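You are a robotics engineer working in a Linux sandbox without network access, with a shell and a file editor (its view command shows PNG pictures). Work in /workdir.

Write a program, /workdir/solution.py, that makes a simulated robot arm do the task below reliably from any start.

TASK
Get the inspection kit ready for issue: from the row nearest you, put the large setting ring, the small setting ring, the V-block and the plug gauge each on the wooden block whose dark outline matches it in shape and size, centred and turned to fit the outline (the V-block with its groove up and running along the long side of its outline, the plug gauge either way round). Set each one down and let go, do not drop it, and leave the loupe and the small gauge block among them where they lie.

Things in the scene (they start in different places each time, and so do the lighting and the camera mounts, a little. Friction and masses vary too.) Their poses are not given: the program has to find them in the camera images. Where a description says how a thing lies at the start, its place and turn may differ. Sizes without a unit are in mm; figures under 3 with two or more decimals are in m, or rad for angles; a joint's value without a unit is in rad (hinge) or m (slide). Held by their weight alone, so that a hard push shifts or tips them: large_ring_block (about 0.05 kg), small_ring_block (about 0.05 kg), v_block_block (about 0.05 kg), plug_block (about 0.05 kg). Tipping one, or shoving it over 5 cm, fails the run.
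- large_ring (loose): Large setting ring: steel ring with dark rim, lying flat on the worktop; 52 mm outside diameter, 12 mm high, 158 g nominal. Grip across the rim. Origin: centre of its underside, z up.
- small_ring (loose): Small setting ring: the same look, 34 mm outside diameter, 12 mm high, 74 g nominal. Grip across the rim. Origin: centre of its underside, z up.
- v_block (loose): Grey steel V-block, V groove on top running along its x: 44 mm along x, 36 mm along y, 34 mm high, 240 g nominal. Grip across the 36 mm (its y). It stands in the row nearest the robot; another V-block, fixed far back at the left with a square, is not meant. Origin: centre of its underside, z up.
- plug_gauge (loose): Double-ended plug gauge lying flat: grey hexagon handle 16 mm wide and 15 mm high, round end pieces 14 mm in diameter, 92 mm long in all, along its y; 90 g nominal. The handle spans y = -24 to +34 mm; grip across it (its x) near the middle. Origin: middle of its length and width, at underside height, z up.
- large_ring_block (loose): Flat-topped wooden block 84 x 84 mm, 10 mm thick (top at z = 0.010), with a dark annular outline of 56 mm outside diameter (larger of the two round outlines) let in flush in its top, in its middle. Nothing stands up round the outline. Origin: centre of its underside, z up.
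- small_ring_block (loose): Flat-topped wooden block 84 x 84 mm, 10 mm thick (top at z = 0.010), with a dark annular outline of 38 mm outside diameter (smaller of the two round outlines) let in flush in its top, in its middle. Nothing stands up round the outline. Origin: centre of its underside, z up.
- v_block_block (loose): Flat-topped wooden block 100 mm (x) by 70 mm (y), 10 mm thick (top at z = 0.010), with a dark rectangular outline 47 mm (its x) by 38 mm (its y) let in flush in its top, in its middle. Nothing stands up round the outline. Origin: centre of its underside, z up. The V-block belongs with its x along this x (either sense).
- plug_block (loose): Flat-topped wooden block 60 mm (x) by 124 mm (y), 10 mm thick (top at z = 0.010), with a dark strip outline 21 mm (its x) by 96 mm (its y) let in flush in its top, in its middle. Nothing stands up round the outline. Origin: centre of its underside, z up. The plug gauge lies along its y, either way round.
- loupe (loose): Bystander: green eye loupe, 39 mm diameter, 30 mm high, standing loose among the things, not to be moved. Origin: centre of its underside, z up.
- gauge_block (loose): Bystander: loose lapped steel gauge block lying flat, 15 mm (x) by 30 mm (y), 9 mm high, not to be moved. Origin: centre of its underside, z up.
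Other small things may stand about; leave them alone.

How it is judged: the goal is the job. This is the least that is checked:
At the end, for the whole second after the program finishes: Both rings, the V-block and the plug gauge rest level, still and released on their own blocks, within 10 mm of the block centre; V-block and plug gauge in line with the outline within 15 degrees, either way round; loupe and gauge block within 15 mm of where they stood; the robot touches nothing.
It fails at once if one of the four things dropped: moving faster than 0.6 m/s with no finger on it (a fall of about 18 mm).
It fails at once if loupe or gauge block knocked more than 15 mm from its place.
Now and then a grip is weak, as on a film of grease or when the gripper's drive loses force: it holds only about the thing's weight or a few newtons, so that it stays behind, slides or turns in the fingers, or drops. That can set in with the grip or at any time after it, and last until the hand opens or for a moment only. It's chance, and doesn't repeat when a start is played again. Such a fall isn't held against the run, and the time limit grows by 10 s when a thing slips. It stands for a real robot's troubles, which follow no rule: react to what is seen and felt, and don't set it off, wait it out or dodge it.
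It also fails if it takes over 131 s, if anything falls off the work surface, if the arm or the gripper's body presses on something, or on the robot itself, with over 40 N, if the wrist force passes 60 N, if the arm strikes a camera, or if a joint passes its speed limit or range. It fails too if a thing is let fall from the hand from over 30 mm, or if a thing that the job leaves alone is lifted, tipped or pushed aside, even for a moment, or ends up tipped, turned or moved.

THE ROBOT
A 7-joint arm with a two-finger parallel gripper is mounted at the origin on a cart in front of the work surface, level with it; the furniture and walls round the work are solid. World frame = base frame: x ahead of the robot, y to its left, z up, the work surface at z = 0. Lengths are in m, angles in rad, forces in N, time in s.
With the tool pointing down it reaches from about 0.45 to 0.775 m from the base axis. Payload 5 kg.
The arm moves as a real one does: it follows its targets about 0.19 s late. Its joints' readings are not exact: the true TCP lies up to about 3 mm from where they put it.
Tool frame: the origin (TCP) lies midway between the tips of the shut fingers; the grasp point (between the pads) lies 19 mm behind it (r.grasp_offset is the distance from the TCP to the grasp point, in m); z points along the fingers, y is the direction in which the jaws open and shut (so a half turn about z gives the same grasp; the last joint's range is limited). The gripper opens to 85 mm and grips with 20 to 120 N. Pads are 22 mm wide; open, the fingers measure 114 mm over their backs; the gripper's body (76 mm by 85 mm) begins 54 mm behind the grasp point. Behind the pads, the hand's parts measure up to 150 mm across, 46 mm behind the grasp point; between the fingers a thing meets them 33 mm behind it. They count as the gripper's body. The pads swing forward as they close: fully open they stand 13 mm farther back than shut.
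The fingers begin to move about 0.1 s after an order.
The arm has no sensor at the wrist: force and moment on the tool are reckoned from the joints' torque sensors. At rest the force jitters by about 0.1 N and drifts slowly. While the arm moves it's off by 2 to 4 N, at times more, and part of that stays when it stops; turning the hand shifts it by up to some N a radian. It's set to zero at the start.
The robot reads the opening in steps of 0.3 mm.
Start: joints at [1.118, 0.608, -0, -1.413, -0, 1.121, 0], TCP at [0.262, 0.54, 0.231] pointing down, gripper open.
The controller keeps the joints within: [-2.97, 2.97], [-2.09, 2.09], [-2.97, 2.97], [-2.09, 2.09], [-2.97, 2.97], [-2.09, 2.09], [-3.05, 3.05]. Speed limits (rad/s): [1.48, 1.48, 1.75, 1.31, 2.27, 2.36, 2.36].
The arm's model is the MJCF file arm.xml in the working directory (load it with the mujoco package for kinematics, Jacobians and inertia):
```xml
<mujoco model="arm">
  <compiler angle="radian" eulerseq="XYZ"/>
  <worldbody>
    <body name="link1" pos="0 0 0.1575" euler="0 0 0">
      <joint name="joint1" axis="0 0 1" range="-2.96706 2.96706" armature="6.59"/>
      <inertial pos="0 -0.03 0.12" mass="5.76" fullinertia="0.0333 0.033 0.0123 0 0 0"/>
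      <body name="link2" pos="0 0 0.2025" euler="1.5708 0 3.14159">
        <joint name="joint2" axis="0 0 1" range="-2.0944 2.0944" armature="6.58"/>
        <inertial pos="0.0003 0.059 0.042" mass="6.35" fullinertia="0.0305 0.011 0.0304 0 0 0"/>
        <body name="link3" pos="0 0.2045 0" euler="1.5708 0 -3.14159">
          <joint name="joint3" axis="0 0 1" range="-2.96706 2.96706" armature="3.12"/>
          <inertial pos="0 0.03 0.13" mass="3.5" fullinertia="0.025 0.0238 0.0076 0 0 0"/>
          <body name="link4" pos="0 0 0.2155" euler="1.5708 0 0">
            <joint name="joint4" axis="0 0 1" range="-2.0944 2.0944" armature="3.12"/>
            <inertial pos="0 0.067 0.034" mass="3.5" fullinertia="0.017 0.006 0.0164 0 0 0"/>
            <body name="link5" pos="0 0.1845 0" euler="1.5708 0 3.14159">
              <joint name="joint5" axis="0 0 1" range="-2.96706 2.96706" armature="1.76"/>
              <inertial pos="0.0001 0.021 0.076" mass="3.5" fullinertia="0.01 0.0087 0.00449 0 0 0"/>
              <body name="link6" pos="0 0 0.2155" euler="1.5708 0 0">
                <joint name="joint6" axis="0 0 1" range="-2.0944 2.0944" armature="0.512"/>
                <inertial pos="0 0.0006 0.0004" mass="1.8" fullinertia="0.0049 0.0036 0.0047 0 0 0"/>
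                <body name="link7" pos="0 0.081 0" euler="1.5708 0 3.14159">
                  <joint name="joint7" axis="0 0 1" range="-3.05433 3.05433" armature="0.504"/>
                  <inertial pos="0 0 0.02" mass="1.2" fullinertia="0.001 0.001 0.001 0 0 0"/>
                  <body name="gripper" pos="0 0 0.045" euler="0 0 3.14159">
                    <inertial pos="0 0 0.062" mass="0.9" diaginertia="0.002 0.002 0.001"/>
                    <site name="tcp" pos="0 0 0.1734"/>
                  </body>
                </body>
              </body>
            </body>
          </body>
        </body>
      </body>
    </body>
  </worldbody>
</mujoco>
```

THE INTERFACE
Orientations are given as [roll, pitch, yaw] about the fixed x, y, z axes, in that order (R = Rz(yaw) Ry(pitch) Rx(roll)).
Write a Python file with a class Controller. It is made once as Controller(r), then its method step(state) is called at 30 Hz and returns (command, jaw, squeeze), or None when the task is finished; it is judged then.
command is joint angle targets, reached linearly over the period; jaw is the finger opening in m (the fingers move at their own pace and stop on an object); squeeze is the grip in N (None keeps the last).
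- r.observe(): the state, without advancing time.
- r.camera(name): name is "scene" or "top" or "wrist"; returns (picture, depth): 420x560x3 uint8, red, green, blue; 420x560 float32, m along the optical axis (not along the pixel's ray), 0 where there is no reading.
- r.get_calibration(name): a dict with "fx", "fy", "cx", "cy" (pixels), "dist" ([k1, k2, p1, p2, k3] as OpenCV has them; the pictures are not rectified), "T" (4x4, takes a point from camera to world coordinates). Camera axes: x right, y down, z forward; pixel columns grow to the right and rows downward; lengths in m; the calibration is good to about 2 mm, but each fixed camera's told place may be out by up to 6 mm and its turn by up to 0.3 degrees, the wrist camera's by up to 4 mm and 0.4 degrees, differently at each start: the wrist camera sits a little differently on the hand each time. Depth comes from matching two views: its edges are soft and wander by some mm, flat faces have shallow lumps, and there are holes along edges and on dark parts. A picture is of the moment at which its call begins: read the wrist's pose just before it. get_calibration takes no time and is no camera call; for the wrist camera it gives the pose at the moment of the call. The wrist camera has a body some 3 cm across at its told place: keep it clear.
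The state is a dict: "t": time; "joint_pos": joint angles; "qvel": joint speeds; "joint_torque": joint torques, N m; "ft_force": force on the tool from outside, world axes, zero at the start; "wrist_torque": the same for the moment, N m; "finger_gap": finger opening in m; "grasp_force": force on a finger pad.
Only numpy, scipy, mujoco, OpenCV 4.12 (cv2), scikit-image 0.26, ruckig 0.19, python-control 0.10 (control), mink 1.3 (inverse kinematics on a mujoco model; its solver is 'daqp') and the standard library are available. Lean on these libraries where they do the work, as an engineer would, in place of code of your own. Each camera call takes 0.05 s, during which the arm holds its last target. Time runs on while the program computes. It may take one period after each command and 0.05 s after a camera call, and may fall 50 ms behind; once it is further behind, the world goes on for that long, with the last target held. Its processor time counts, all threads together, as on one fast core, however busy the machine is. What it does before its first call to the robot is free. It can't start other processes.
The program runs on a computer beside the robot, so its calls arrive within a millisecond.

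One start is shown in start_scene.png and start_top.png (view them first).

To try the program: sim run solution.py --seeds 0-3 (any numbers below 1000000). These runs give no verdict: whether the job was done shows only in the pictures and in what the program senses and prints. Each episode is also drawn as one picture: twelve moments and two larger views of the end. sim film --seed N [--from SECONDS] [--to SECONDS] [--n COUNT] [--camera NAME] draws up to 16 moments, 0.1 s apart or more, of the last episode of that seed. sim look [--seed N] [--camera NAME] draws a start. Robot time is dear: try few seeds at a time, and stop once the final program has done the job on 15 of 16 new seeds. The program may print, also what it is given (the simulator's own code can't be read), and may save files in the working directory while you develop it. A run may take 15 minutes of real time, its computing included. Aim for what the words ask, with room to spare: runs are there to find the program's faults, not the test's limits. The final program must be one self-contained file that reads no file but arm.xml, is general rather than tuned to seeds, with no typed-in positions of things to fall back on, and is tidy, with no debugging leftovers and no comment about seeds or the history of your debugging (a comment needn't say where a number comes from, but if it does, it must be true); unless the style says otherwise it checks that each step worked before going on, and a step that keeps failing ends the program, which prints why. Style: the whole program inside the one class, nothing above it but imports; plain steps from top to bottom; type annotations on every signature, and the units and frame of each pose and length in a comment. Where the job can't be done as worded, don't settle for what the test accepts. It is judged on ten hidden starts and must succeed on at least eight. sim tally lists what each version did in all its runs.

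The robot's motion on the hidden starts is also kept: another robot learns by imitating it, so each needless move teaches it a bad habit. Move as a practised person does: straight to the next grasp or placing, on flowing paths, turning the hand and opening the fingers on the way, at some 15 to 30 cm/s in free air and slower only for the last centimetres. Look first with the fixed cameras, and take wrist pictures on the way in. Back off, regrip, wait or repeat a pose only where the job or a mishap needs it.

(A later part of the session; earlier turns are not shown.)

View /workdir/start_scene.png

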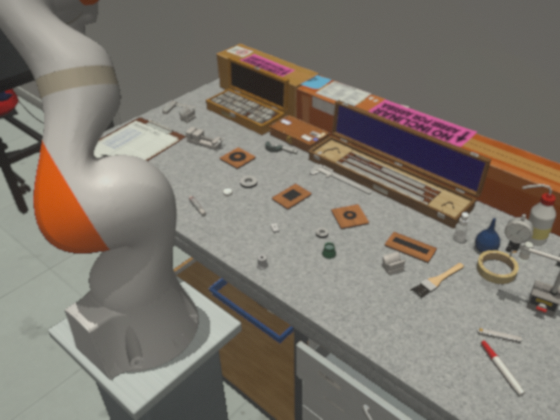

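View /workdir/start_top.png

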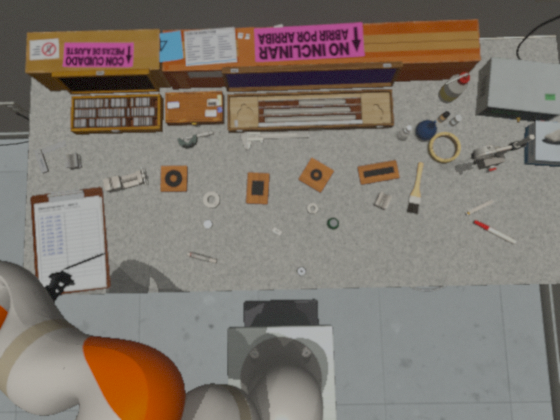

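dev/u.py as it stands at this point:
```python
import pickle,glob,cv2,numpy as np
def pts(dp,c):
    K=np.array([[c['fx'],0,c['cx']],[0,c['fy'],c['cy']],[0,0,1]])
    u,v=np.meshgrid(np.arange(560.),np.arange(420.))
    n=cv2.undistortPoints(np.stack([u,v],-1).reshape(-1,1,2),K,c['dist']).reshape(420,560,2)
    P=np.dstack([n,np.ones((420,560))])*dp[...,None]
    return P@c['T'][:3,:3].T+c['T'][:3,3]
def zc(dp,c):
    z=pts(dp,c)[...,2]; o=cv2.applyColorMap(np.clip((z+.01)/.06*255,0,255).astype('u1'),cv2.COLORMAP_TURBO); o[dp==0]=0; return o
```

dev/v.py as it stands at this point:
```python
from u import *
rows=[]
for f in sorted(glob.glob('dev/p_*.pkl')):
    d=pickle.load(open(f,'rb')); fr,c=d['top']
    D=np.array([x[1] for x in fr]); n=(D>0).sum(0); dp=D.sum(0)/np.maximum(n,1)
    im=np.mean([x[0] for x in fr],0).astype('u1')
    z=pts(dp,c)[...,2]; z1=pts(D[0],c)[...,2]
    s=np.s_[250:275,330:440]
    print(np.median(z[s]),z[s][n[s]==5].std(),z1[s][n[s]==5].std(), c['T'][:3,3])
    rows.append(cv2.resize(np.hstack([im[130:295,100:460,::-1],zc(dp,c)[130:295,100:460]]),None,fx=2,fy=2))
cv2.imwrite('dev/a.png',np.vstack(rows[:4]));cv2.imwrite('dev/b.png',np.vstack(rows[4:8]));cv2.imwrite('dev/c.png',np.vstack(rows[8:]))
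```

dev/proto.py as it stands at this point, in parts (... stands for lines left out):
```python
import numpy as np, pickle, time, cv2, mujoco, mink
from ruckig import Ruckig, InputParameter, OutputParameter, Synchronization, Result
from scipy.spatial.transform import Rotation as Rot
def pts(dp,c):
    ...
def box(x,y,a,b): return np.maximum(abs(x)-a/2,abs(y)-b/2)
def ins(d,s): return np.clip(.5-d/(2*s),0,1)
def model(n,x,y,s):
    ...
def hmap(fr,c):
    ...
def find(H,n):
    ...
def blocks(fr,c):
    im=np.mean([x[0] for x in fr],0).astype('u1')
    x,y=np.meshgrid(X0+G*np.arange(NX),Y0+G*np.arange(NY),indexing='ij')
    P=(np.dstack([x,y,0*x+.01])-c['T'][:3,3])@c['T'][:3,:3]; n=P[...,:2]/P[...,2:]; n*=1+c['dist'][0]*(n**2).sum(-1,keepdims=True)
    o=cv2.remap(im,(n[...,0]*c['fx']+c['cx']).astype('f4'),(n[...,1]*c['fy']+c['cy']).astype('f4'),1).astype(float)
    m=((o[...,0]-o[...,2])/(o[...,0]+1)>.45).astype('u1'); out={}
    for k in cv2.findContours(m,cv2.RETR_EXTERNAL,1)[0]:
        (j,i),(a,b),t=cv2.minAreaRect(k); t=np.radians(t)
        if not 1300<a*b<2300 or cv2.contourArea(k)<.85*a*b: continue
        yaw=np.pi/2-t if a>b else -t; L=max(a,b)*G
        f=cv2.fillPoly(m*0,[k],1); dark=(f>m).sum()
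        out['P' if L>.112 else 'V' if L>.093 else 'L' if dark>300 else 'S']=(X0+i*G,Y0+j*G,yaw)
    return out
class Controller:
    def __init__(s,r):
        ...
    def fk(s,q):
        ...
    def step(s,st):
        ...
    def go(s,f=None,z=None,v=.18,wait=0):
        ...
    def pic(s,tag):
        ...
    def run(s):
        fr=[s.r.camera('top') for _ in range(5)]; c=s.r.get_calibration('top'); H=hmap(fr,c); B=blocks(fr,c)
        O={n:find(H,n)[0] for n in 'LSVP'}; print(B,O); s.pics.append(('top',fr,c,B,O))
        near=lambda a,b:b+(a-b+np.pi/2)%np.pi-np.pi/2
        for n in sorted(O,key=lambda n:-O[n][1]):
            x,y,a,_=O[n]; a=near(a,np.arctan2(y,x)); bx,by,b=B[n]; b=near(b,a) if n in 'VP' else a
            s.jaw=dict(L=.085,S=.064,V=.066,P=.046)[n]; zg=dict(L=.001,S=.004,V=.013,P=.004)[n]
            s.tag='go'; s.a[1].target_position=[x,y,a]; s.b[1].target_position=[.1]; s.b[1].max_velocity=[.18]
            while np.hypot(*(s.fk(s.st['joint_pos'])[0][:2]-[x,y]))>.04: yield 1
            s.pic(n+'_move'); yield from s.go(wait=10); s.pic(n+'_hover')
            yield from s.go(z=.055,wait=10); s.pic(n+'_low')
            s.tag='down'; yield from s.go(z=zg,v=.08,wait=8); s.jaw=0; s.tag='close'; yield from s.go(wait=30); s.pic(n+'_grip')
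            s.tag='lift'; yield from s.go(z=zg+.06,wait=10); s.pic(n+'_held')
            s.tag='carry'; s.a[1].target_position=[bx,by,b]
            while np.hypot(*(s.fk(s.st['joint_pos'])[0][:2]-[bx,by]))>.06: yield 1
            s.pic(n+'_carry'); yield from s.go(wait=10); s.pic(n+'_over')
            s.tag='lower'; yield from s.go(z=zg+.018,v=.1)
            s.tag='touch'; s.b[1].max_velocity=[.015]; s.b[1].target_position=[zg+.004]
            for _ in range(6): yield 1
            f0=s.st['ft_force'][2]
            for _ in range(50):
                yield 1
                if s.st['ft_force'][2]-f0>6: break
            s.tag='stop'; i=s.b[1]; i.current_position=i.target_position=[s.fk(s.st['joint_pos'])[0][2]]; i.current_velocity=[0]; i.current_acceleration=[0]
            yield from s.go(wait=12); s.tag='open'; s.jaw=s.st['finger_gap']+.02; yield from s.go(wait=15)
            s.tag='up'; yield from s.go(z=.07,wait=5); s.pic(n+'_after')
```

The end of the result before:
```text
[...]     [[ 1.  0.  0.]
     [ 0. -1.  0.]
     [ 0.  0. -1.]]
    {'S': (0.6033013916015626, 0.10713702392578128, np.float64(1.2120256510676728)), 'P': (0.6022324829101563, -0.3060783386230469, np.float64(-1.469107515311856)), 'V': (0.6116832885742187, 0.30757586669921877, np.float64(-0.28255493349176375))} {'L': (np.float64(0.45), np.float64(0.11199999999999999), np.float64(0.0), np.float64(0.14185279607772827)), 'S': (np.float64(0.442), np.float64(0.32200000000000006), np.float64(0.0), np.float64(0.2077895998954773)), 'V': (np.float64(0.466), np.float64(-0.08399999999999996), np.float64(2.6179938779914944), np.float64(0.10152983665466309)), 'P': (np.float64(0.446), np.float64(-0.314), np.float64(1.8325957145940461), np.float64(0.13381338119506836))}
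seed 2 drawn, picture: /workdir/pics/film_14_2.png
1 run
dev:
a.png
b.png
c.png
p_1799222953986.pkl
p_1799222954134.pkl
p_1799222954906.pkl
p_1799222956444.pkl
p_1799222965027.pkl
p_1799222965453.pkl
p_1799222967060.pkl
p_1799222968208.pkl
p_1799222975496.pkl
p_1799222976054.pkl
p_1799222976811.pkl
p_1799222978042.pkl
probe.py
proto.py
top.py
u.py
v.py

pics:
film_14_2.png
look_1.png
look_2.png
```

```bash
cd /workdir; sed -i 's/dark>300/dark>220/; s/(o\[...,0\]+1)>.45)/(o[...,0]+40)>.33)/' dev/proto.py; cat > dev/t.py <<'E'
import proto,glob,pickle
for f in sorted(glob.glob('dev/p_*.pkl')): print(sorted(proto.blocks(*pickle.load(open(f,'rb'))['top'])))
E
python dev/t.py
```

```text
['L', 'P', 'S', 'V']
['L', 'P', 'S', 'V']
['L', 'P', 'S', 'V']
['L', 'P', 'S', 'V']
['L', 'P', 'S', 'V']
['L', 'P', 'S', 'V']
['L', 'P', 'S', 'V']
['L', 'P', 'S', 'V']
['L', 'P', 'S', 'V']
['L', 'P', 'S', 'V']
['L', 'P', 'S', 'V']
['L', 'P', 'S', 'V']
```

```bash
cd /workdir; sed -i 's/max_velocity=\[.015\]/max_velocity=[.010]/; s/-f0>6/-f0>4/' dev/proto.py; sim run dev/proto.py --seeds 2 | cut -c1-200; cat > dev/v2.py <<'E'
from u import *
log,pics=pickle.load(open(sorted(glob.glob('dev/w_*.pkl'))[-1],'rb'))
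for n in 'LSVP':
    R=[]
    for p in pics[1:]:
        if p[0][0]==n and p[0][2:] in('move','low','held','carry','over','after'):
            im,dp=p[1]; z=pts(dp,p[2])[...,2]; o=cv2.applyColorMap(np.clip((z+.01)/.12*255,0,255).astype('u1'),cv2.COLORMAP_TURBO); o[dp==0]=0
            R.append(np.vstack([im[20:400,60:560,::-1],o[20:400,60:560]]))
    cv2.imwrite(f'dev/{n}.png',np.vstack([np.hstack(R[:3]),np.hstack(R[3:])]))
np.set_printoptions(precision=2,suppress=True,linewidth=200)
n=0
for i,l in enumerate(log):
    if i and log[i-1]['tag']!=l['tag'] and l['tag']=='go': n+=1
    if n==0 and (l['tag'] in('stop','close') or i%3==0): print('%.2f'%l['t'],l['tag'],np.array(l['cmd'][:3])*1e3,l['tcp']*1e3,l['ft_force'],'%.1f %.1f'%(l['finger_gap']*1e3,l['grasp_force']))
E
python dev/v2.py
```

```text
seed 2: ran (51.63 s, 0.81 s of it while the program computed)
  peaks (forces smoothed over 0.04 s; joint_speed as a share of its limit): {'wrist_N': 25.75, 'joint_speed': 0.59}
  printed:
    [[ 4.37407040e-01  8.99263632e-01 -2.22232889e-05]
     [ 8.99263630e-01 -4.37407041e-01 -6.15837750e-05]
     [-6.51006722e-05  6.95258129e-06 -9.99999998e-01]]
    [[ 1.  0.  0.]
     [ 0. -1.  0.]
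     [ 0.  0. -1.]]
    {'L': (0.6196116027832032, -0.08978866577148437, np.float64(1.2375520168265688)), 'P': (0.6024142456054687, -0.3060597991943359, np.float64(-1.469107515311856)), 'V': (0.6117738952636719, 0.307831
seed 2 drawn, picture: /workdir/pics/film_15_2.png
1 run
0.00 go [262.47 539.51 231.29] [262.44 539.53 231.31] [0. 0. 0.] 85.6 0.0
1.07 go [264.02 537.95 229.73] [262.48 539.52 231.28] [-0.01 -0.09  0.25] 85.6 0.0
1.17 go [270.78 531.19 222.98] [262.84 539.2  230.97] [-0.72 -0.14  1.19] 73.1 0.0
1.27 go [284.29 517.49 209.56] [265.16 536.85 228.53] [-1.06  1.94  0.72] 64.2 0.0
1.37 go [302.14 497.07 192.2 ] [272.04 530.21 221.73] [-1.25  1.43  1.49] 64.2 0.0
1.47 go [320.84 472.72 174.2 ] [284.32 517.64 209.78] [-1.43  1.04  0.56] 64.2 0.0
1.57 go [339.54 447.72 156.2 ] [300.55 499.34 194.29] [-1.7   0.76  1.39] 64.2 0.0
1.67 go [358.24 422.72 138.2 ] [318.47 477.15 177.21] [-2.03  0.06  0.69] 64.2 0.0
1.77 go [376.95 397.72 120.95] [336.95 453.26 159.54] [-1.28  0.1  -0.49] 64.2 0.0
1.87 go [395.65 372.88 107.83] [355.6  428.63 141.83] [-1.22 -1.17 -0.11] 64.2 0.0
1.97 go [414.09 350.61 101.41] [374.18 403.76 125.46] [-1.2  -0.28  0.52] 64.2 0.0
2.07 go [429.59 334.41 100.02] [392.66 379.39 112.87] [-1.22 -1.38 -1.01] 64.2 0.0
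2.17 go [438.79 325.21 100.  ] [410.24 357.76 105.41] [-1.15 -2.82 -0.72] 64.2 0.0
2.32 go [441.78 322.22 100.  ] [429.89 335.37 101.26] [-1.08 -1.88  0.48] 64.2 0.0
2.42 go [442. 322. 100.] [436.47 328.1  100.49] [-1.38 -1.48  0.31] 64.2 0.0
2.52 go [442. 322. 100.] [439.79 324.39 100.17] [-1.76 -0.36 -1.37] 64.2 0.0
2.62 go [442. 322. 100.] [441.18 322.88 100.05] [-2.14 -1.02  0.08] 64.2 0.0
2.72 go [442. 322. 100.] [441.71 322.31 100.03] [-1.84 -1.4   1.19] 64.2 0.0
2.87 go [442.  322.   99.8] [441.96 322.09 100.02] [-1.89 -0.81  0.62] 64.2 0.0
2.97 go [442.   322.    96.91] [441.98 322.05  99.97] [-1.85 -0.73  0.34] 64.2 0.0
3.07 go [442.   322.    88.29] [442.07 322.03  99.2 ] [-1.92 -1.35  1.11] 64.2 0.0
3.17 go [442.   322.    76.12] [442.08 322.1   95.66] [-1.56 -1.02  1.97] 64.2 0.0
3.27 go [442.   322.    64.38] [442.16 322.1   88.09] [-1.2  -1.97  2.46] 64.2 0.0
3.37 go [442.   322.    57.02] [442.13 322.09  77.72] [-0.74 -0.95  1.12] 64.2 0.0
3.47 go [442.   322.    55.06] [442.09 322.05  67.68] [-1.69 -1.98  1.37] 64.2 0.0
3.57 go [442. 322.  55.] [441.98 321.96  60.61] [-1.45 -0.81  0.73] 64.2 0.0
3.67 go [442. 322.  55.] [441.96 321.95  57.16] [-1.44 -1.85  0.86] 64.2 0.0
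3.77 go [442. 322.  55.] [441.97 321.97  55.79] [-2.03 -1.49  1.52] 64.2 0.0
3.87 go [442. 322.  55.] [441.99 321.96  55.28] [-1.84 -1.29  2.06] 64.2 0.0
4.02 down [442.   322.    54.33] [441.99 322.    55.08] [-1.85 -1.41  1.89] 64.2 0.0
4.12 down [442.   322.    49.93] [441.99 322.03  54.89] [-1.53 -1.53  2.67] 64.2 0.0
4.22 down [442.   322.    42.31] [442.04 322.06  53.51] [-1.89 -1.01  2.76] 64.2 0.0
4.32 down [442.   322.    34.31] [442.1  322.04  49.38] [-0.64 -1.43  1.57] 64.2 0.0
4.42 down [442.   322.    26.31] [442.1  322.09  43.06] [-1.07 -1.    2.15] 64.2 0.0
4.52 down [442.   322.    18.31] [442.12 322.05  35.7 ] [-1.95 -0.99  2.48] 64.2 0.0
4.62 down [442.   322.    10.48] [442.07 322.04  27.89] [-0.77 -1.34  1.08] 64.2 0.0
4.72 down [442.   322.     5.16] [442.06 322.03  20.01] [-0.54 -1.19  1.27] 64.2 0.0
4.82 down [442.   322.     4.01] [441.99 322.02  12.73] [-0.72 -1.1   1.08] 64.2 0.0
4.92 down [442. 322.   4.] [441.96 321.97   7.81] [-1.32 -1.68  0.58] 64.2 0.0
5.02 down [442. 322.   4.] [441.97 321.9    5.43] [-1.22 -0.31  0.31] 64.2 0.0
5.12 down [442. 322.   4.] [441.99 322.     4.57] [-1.32 -1.4   0.57] 64.2 0.0
5.15 close [442. 322.   4.] [442.02 321.98   4.4 ] [-1.23 -1.58  0.91] 64.2 0.0
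5.18 close [442. 322.   4.] [442.02 321.97   4.28] [-1.15 -1.48  0.89] 64.2 0.0
5.22 close [442. 322.   4.] [442.03 321.97   4.22] [-1.61 -1.62  1.16] 64.2 0.0
5.25 close [442. 322.   4.] [441.97 322.     4.14] [-1.49 -1.57  1.28] 64.2 0.0
5.28 close [442. 322.   4.] [441.98 322.     4.09] [-1.52 -1.59  1.25] 60.4 0.0
5.32 close [442. 322.   4.] [442.01 322.04   4.09] [-1.36 -1.44  1.11] 55.9 0.0
5.35 close [442. 322.   4.] [442.   322.     4.06] [-1.64 -1.47  1.39] 50.7 0.0
5.38 close [442. 322.   4.] [442.05 321.95   4.04] [-1.69 -1.54  1.19] 45.9 0.0
5.42 close [442. 322.   4.] [441.97 322.     4.03] [-1.79 -1.38  1.47] 40.7 0.0
5.45 close [442. 322.   4.] [442.02 321.99   4.03] [-1.18 -1.46  1.31] 35.9 0.0
5.48 close [442. 322.   4.] [441.99 322.05   4.08] [-4.85 -3.45 18.2 ] 32.1 38.5
5.52 close [442. 322.   4.] [442.09 322.04   4.24] [-4.09 -2.84 13.08] 32.1 38.6
5.55 close [442. 322.   4.] [442.04 322.01   4.23] [-3.93 -2.86 12.46] 32.1 38.6
5.58 close [442. 322.   4.] [442.08 322.01   4.24] [-4.05 -2.69 12.65] 32.1 38.6
5.62 close [442. 322.   4.] [442.06 322.05   4.23] [-4.   -2.78 12.56] 32.1 38.6
5.65 close [442. 322.   4.] [442.06 322.08   4.24] [-3.93 -2.68 12.42] 32.1 38.6
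5.68 close [442. 322.   4.] [442.04 322.06   4.22] [-3.98 -2.86 12.57] 32.1 38.6
5.72 close [442. 322.   4.] [442.04 322.07   4.23] [-4.   -2.76 12.57] 32.1 38.6
5.75 close [442. 322.   4.] [442.1  322.06   4.27] [-3.99 -2.89 12.59] 32.1 38.6
5.78 close [442. 322.   4.] [442.06 322.04   4.23] [-4.02 -2.65 12.78] 32.1 38.6
5.82 close [442. 322.   4.] [442.07 322.09   4.28] [-3.94 -2.75 12.56] 32.1 38.6
5.85 close [442. 322.   4.] [442.05 322.06   4.25] [-4.01 -2.86 12.65] 32.1 38.6
5.88 close [442. 322.   4.] [442.01 322.01   4.22] [-3.9 -2.8 12.6] 32.1 38.6
5.92 close [442. 322.   4.] [442.06 322.06   4.23] [-4.01 -2.72 12.68] 32.1 38.6
5.95 close [442. 322.   4.] [442.09 322.01   4.25] [-4.08 -2.68 12.68] 32.1 38.6
5.98 close [442. 322.   4.] [442.08 322.07   4.23] [-4.04 -2.74 12.71] 32.1 38.6
6.02 close [442. 322.   4.] [442.04 322.06   4.24] [-4.04 -2.76 12.7 ] 32.1 38.6
6.05 close [442. 322.   4.] [442.02 322.05   4.22] [-4.15 -2.71 12.73] 32.1 38.6
6.08 close [442. 322.   4.] [442.05 322.06   4.22] [-4.01 -2.85 12.57] 32.1 38.6
6.12 close [442. 322.   4.] [442.04 322.02   4.21] [-4.07 -2.75 12.65] 32.1 38.6
6.15 close [442. 322.   4.] [442.07 322.04   4.22] [-3.99 -2.66 12.71] 32.1 38.6
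6.27 lift [442.  322.    4.2] [442.05 322.06   4.23] [-3.87 -2.78 12.75] 32.1 38.6
6.37 lift [442.   322.     7.09] [442.05 322.     4.27] [-3.71 -2.6  10.66] 31.7 38.8
6.47 lift [442.   322.    16.05] [441.98 322.01   4.86] [-2.82 -1.32 -0.93] 31.7 39.7
6.57 lift [442.   322.    29.98] [441.85 321.95   8.37] [-1.77 -1.34 -2.99] 31.7 39.7
6.67 lift [442.   322.    44.97] [441.9  321.95  16.59] [-1.44 -1.76 -3.45] 31.7 39.7
6.77 lift [442.   322.    57.01] [442.   322.02  28.58] [-0.47 -1.61 -2.87] 31.7 39.7
6.87 lift [442.   322.    62.86] [442.15 322.06  41.74] [-1.54 -0.8  -1.38] 31.7 39.7
6.97 lift [442. 322.  64.] [442.18 322.11  52.63] [-1.25 -1.72 -0.83] 31.7 39.7
7.07 lift [442. 322.  64.] [442.14 322.12  59.23] [-2.02 -2.   -2.06] 31.7 39.7
7.17 lift [442. 322.  64.] [442.09 322.04  62.19] [-1.76 -1.27 -1.35] 31.7 39.7
7.27 lift [442. 322.  64.] [442.02 322.    63.3 ] [-2.89 -0.96 -1.54] 31.7 39.7
7.37 carry [442.02 321.98  64.  ] [442.02 321.98  63.74] [-2.52 -0.55 -1.97] 31.7 39.7
7.52 carry [443.58 320.42  64.  ] [441.97 321.98  63.9 ] [-2.49 -0.62 -2.22] 31.7 39.7
7.62 carry [450.34 313.66  64.  ] [442.36 321.63  63.98] [-2.87 -0.66 -1.78] 31.7 39.7
7.72 carry [463.41 299.95  64.  ] [444.67 319.31  63.95] [-2.55  0.09 -2.03] 31.7 39.7
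7.82 carry [479.55 279.54  64.  ] [451.44 312.6   63.97] [-3.76  0.7  -0.91] 31.7 39.7
7.92 carry [495.99 255.18  64.  ] [462.98 300.    63.97] [-2.02  1.02 -1.06] 31.7 39.7
8.02 carry [512.44 230.18  64.  ] [477.58 281.61  63.98] [-2.19  0.01 -0.86] 31.7 39.7
8.12 carry [528.88 205.18  64.  ] [493.48 259.44  63.99] [-2.54  0.86 -0.79] 31.7 39.7
8.22 carry [545.32 180.18  64.  ] [509.76 235.54  64.  ] [-2.71 -0.43 -0.9 ] 31.7 39.7
8.32 carry [561.76 155.46  64.  ] [526.12 211.01  63.98] [-1.5  -1.22 -1.1 ] 31.7 39.7
8.42 carry [578.11 133.72  64.  ] [542.53 186.19  63.96] [-0.83 -1.38 -1.84] 31.7 39.7
8.52 carry [592.3  118.29  64.  ] [558.96 162.13  63.97] [-2.77 -1.24 -1.23] 31.7 39.7
8.67 carry [600.72 109.87  64.  ] [581.68 132.39  63.99] [-0.33 -2.19 -0.65] 31.7 39.7
8.77 carry [603.21 107.38  64.  ] [591.37 120.64  63.98] [-2.16 -1.82 -1.4 ] 31.7 39.7
8.87 carry [603.34 107.25  64.  ] [597.79 113.3   63.92] [-1.29 -0.64 -0.23] 31.7 39.7
8.97 carry [603.34 107.25  64.  ] [601.17 109.61  63.97] [-1.55 -0.62 -1.7 ] 31.7 39.7
9.07 carry [603.34 107.25  64.  ] [602.53 108.11  63.98] [-2.48 -0.36 -1.1 ] 31.7 39.7
9.17 carry [603.34 107.25  64.  ] [603.01 107.61  63.97] [-2.51 -1.22 -1.01] 31.7 39.7
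9.32 lower [603.34 107.25  63.33] [603.26 107.28  63.98] [-2.69 -1.14 -1.32] 31.7 39.7
9.42 lower [603.34 107.25  58.76] [603.34 107.26  63.86] [-2.75 -1.27 -0.89] 31.7 39.7
9.52 lower [603.34 107.25  49.81] [603.36 107.25  62.41] [-2.44 -1.87  0.41] 31.7 39.7
9.62 lower [603.34 107.25  39.81] [603.42 107.26  57.9 ] [-1.96 -0.91  1.61] 31.7 39.7
9.72 lower [603.34 107.25  30.15] [603.44 107.29  50.42] [-0.82 -1.41  1.44] 31.7 39.7
9.82 lower [603.34 107.25  23.69] [603.41 107.28  41.43] [-1.9  -1.48 -0.07] 31.7 39.7
9.92 lower [603.34 107.25  22.03] [603.33 107.23  32.77] [-1.8  -2.12 -1.22] 31.7 39.7
10.02 touch [603.34 107.25  21.98] [603.25 107.21  26.73] [-2.06 -1.37 -0.29] 31.7 39.7
10.12 touch [603.34 107.25  21.17] [603.27 107.21  23.8 ] [-0.67 -1.86 -1.18] 31.7 39.7
10.22 touch [603.34 107.25  20.17] [603.27 107.26  22.39] [-1.12 -1.75 -0.19] 31.7 39.7
10.32 touch [603.34 107.25  19.17] [603.35 107.23  21.4 ] [-0.94 -1.78 -0.57] 31.7 39.7
10.42 touch [603.34 107.25  18.17] [603.28 107.25  20.32] [-1.3  -1.83 -0.03] 31.7 39.7
10.52 touch [603.34 107.25  17.17] [603.32 107.23  19.36] [-1.91 -1.76 -0.14] 31.7 39.7
10.62 touch [603.34 107.25  16.17] [603.32 107.23  18.36] [-1.59 -1.88 -0.15] 31.7 39.7
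10.72 touch [603.34 107.25  15.17] [603.3  107.24  17.36] [-0.39 -0.85  0.15] 31.7 39.7
10.82 touch [603.34 107.25  14.17] [603.32 107.27  16.35] [-1.1  -2.13  0.06] 31.7 39.7
10.92 touch [603.34 107.25  13.17] [603.32 107.25  15.36] [-1.05 -2.45 -0.18] 31.7 39.7
11.02 stop [603.34 107.25  14.43] [603.32 107.24  14.43] [-4.42 -3.39 15.71] 31.7 41.1
11.05 stop [603.34 107.25  14.43] [603.39 107.3   14.34] [-6.82 -3.57 23.97] 31.7 41.9
11.08 stop [603.34 107.25  14.43] [603.44 107.29  14.27] [-8.4  -3.9  29.76] 31.7 42.3
11.12 stop [603.34 107.25  14.43] [603.4  107.3   14.29] [-8.15 -3.65 26.13] 31.7 42.0
11.15 stop [603.34 107.25  14.43] [603.4  107.26  14.34] [-6.8  -3.25 20.95] 31.7 41.5
11.18 stop [603.34 107.25  14.43] [603.44 107.25  14.44] [-4.87 -3.07 16.64] 31.7 41.1
11.22 stop [603.34 107.25  14.43] [603.47 107.25  14.47] [-4.31 -2.74 13.64] 31.7 40.9
11.25 stop [603.34 107.25  14.43] [603.46 107.31  14.48] [-3.94 -2.65 11.47] 31.7 40.7
11.28 stop [603.34 107.25  14.43] [603.43 107.27  14.51] [-3.28 -2.47 10.22] 31.7 40.6
11.32 stop [603.34 107.25  14.43] [603.45 107.28  14.54] [-2.86 -2.62  9.05] 31.7 40.5
11.35 stop [603.34 107.25  14.43] [603.48 107.27  14.59] [-2.51 -2.62  8.11] 31.7 40.4
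11.38 stop [603.34 107.25  14.43] [603.44 107.33  14.55] [-2.41 -2.64  7.42] 31.7 40.3
11.42 stop [603.34 107.25  14.43] [603.43 107.25  14.56] [-2.2  -2.51  7.03] 31.7 40.3
11.52 open [603.34 107.25  14.43] [603.42 107.32  14.57] [-2.01 -2.61  6.28] 31.7 40.2
11.62 open [603.34 107.25  14.43] [603.39 107.26  14.46] [-1.33 -1.94  1.05] 40.0 0.0
11.72 open [603.34 107.25  14.43] [603.36 107.27  14.43] [-1.08 -2.16  0.98] 51.4 0.0
11.82 open [603.34 107.25  14.43] [603.34 107.26  14.41] [-1.08 -2.17  0.99] 51.8 0.0
11.92 open [603.34 107.25  14.43] [603.39 107.25  14.46] [-1.2  -2.07  1.1 ] 51.8 0.0
12.02 up [603.34 107.25  14.63] [603.34 107.24  14.42] [-1.05 -2.15  0.92] 51.8 0.0
12.12 up [603.34 107.25  17.52] [603.34 107.23  14.44] [-1.07 -2.05  0.65] 51.8 0.0
12.22 up [603.34 107.25  26.42] [603.29 107.26  15.22] [-0.86 -2.12  0.05] 51.8 0.0
12.32 up [603.34 107.25  39.91] [603.27 107.22  18.84] [-1.19 -2.27 -1.94] 51.8 0.0
12.42 up [603.34 107.25  54.04] [603.25 107.26  26.86] [-1.43 -2.61 -2.55] 51.8 0.0
12.52 up [603.34 107.25  64.8 ] [603.38 107.22  38.46] [-0.47 -1.72 -1.94] 51.8 0.0
12.62 up [603.34 107.25  69.36] [603.51 107.32  50.84] [-2.43 -1.63 -0.14] 51.8 0.0
12.72 up [603.34 107.25  70.  ] [603.57 107.27  60.61] [-0.95 -1.53 -0.62] 51.8 0.0
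12.82 up [603.34 107.25  70.  ] [603.5  107.27  66.18] [-2.27 -1.85 -0.25] 51.8 0.0
```

View /workdir/dev/S.png

View /workdir/dev/V.png

View /workdir/dev/P.png

View /workdir/dev/L.png

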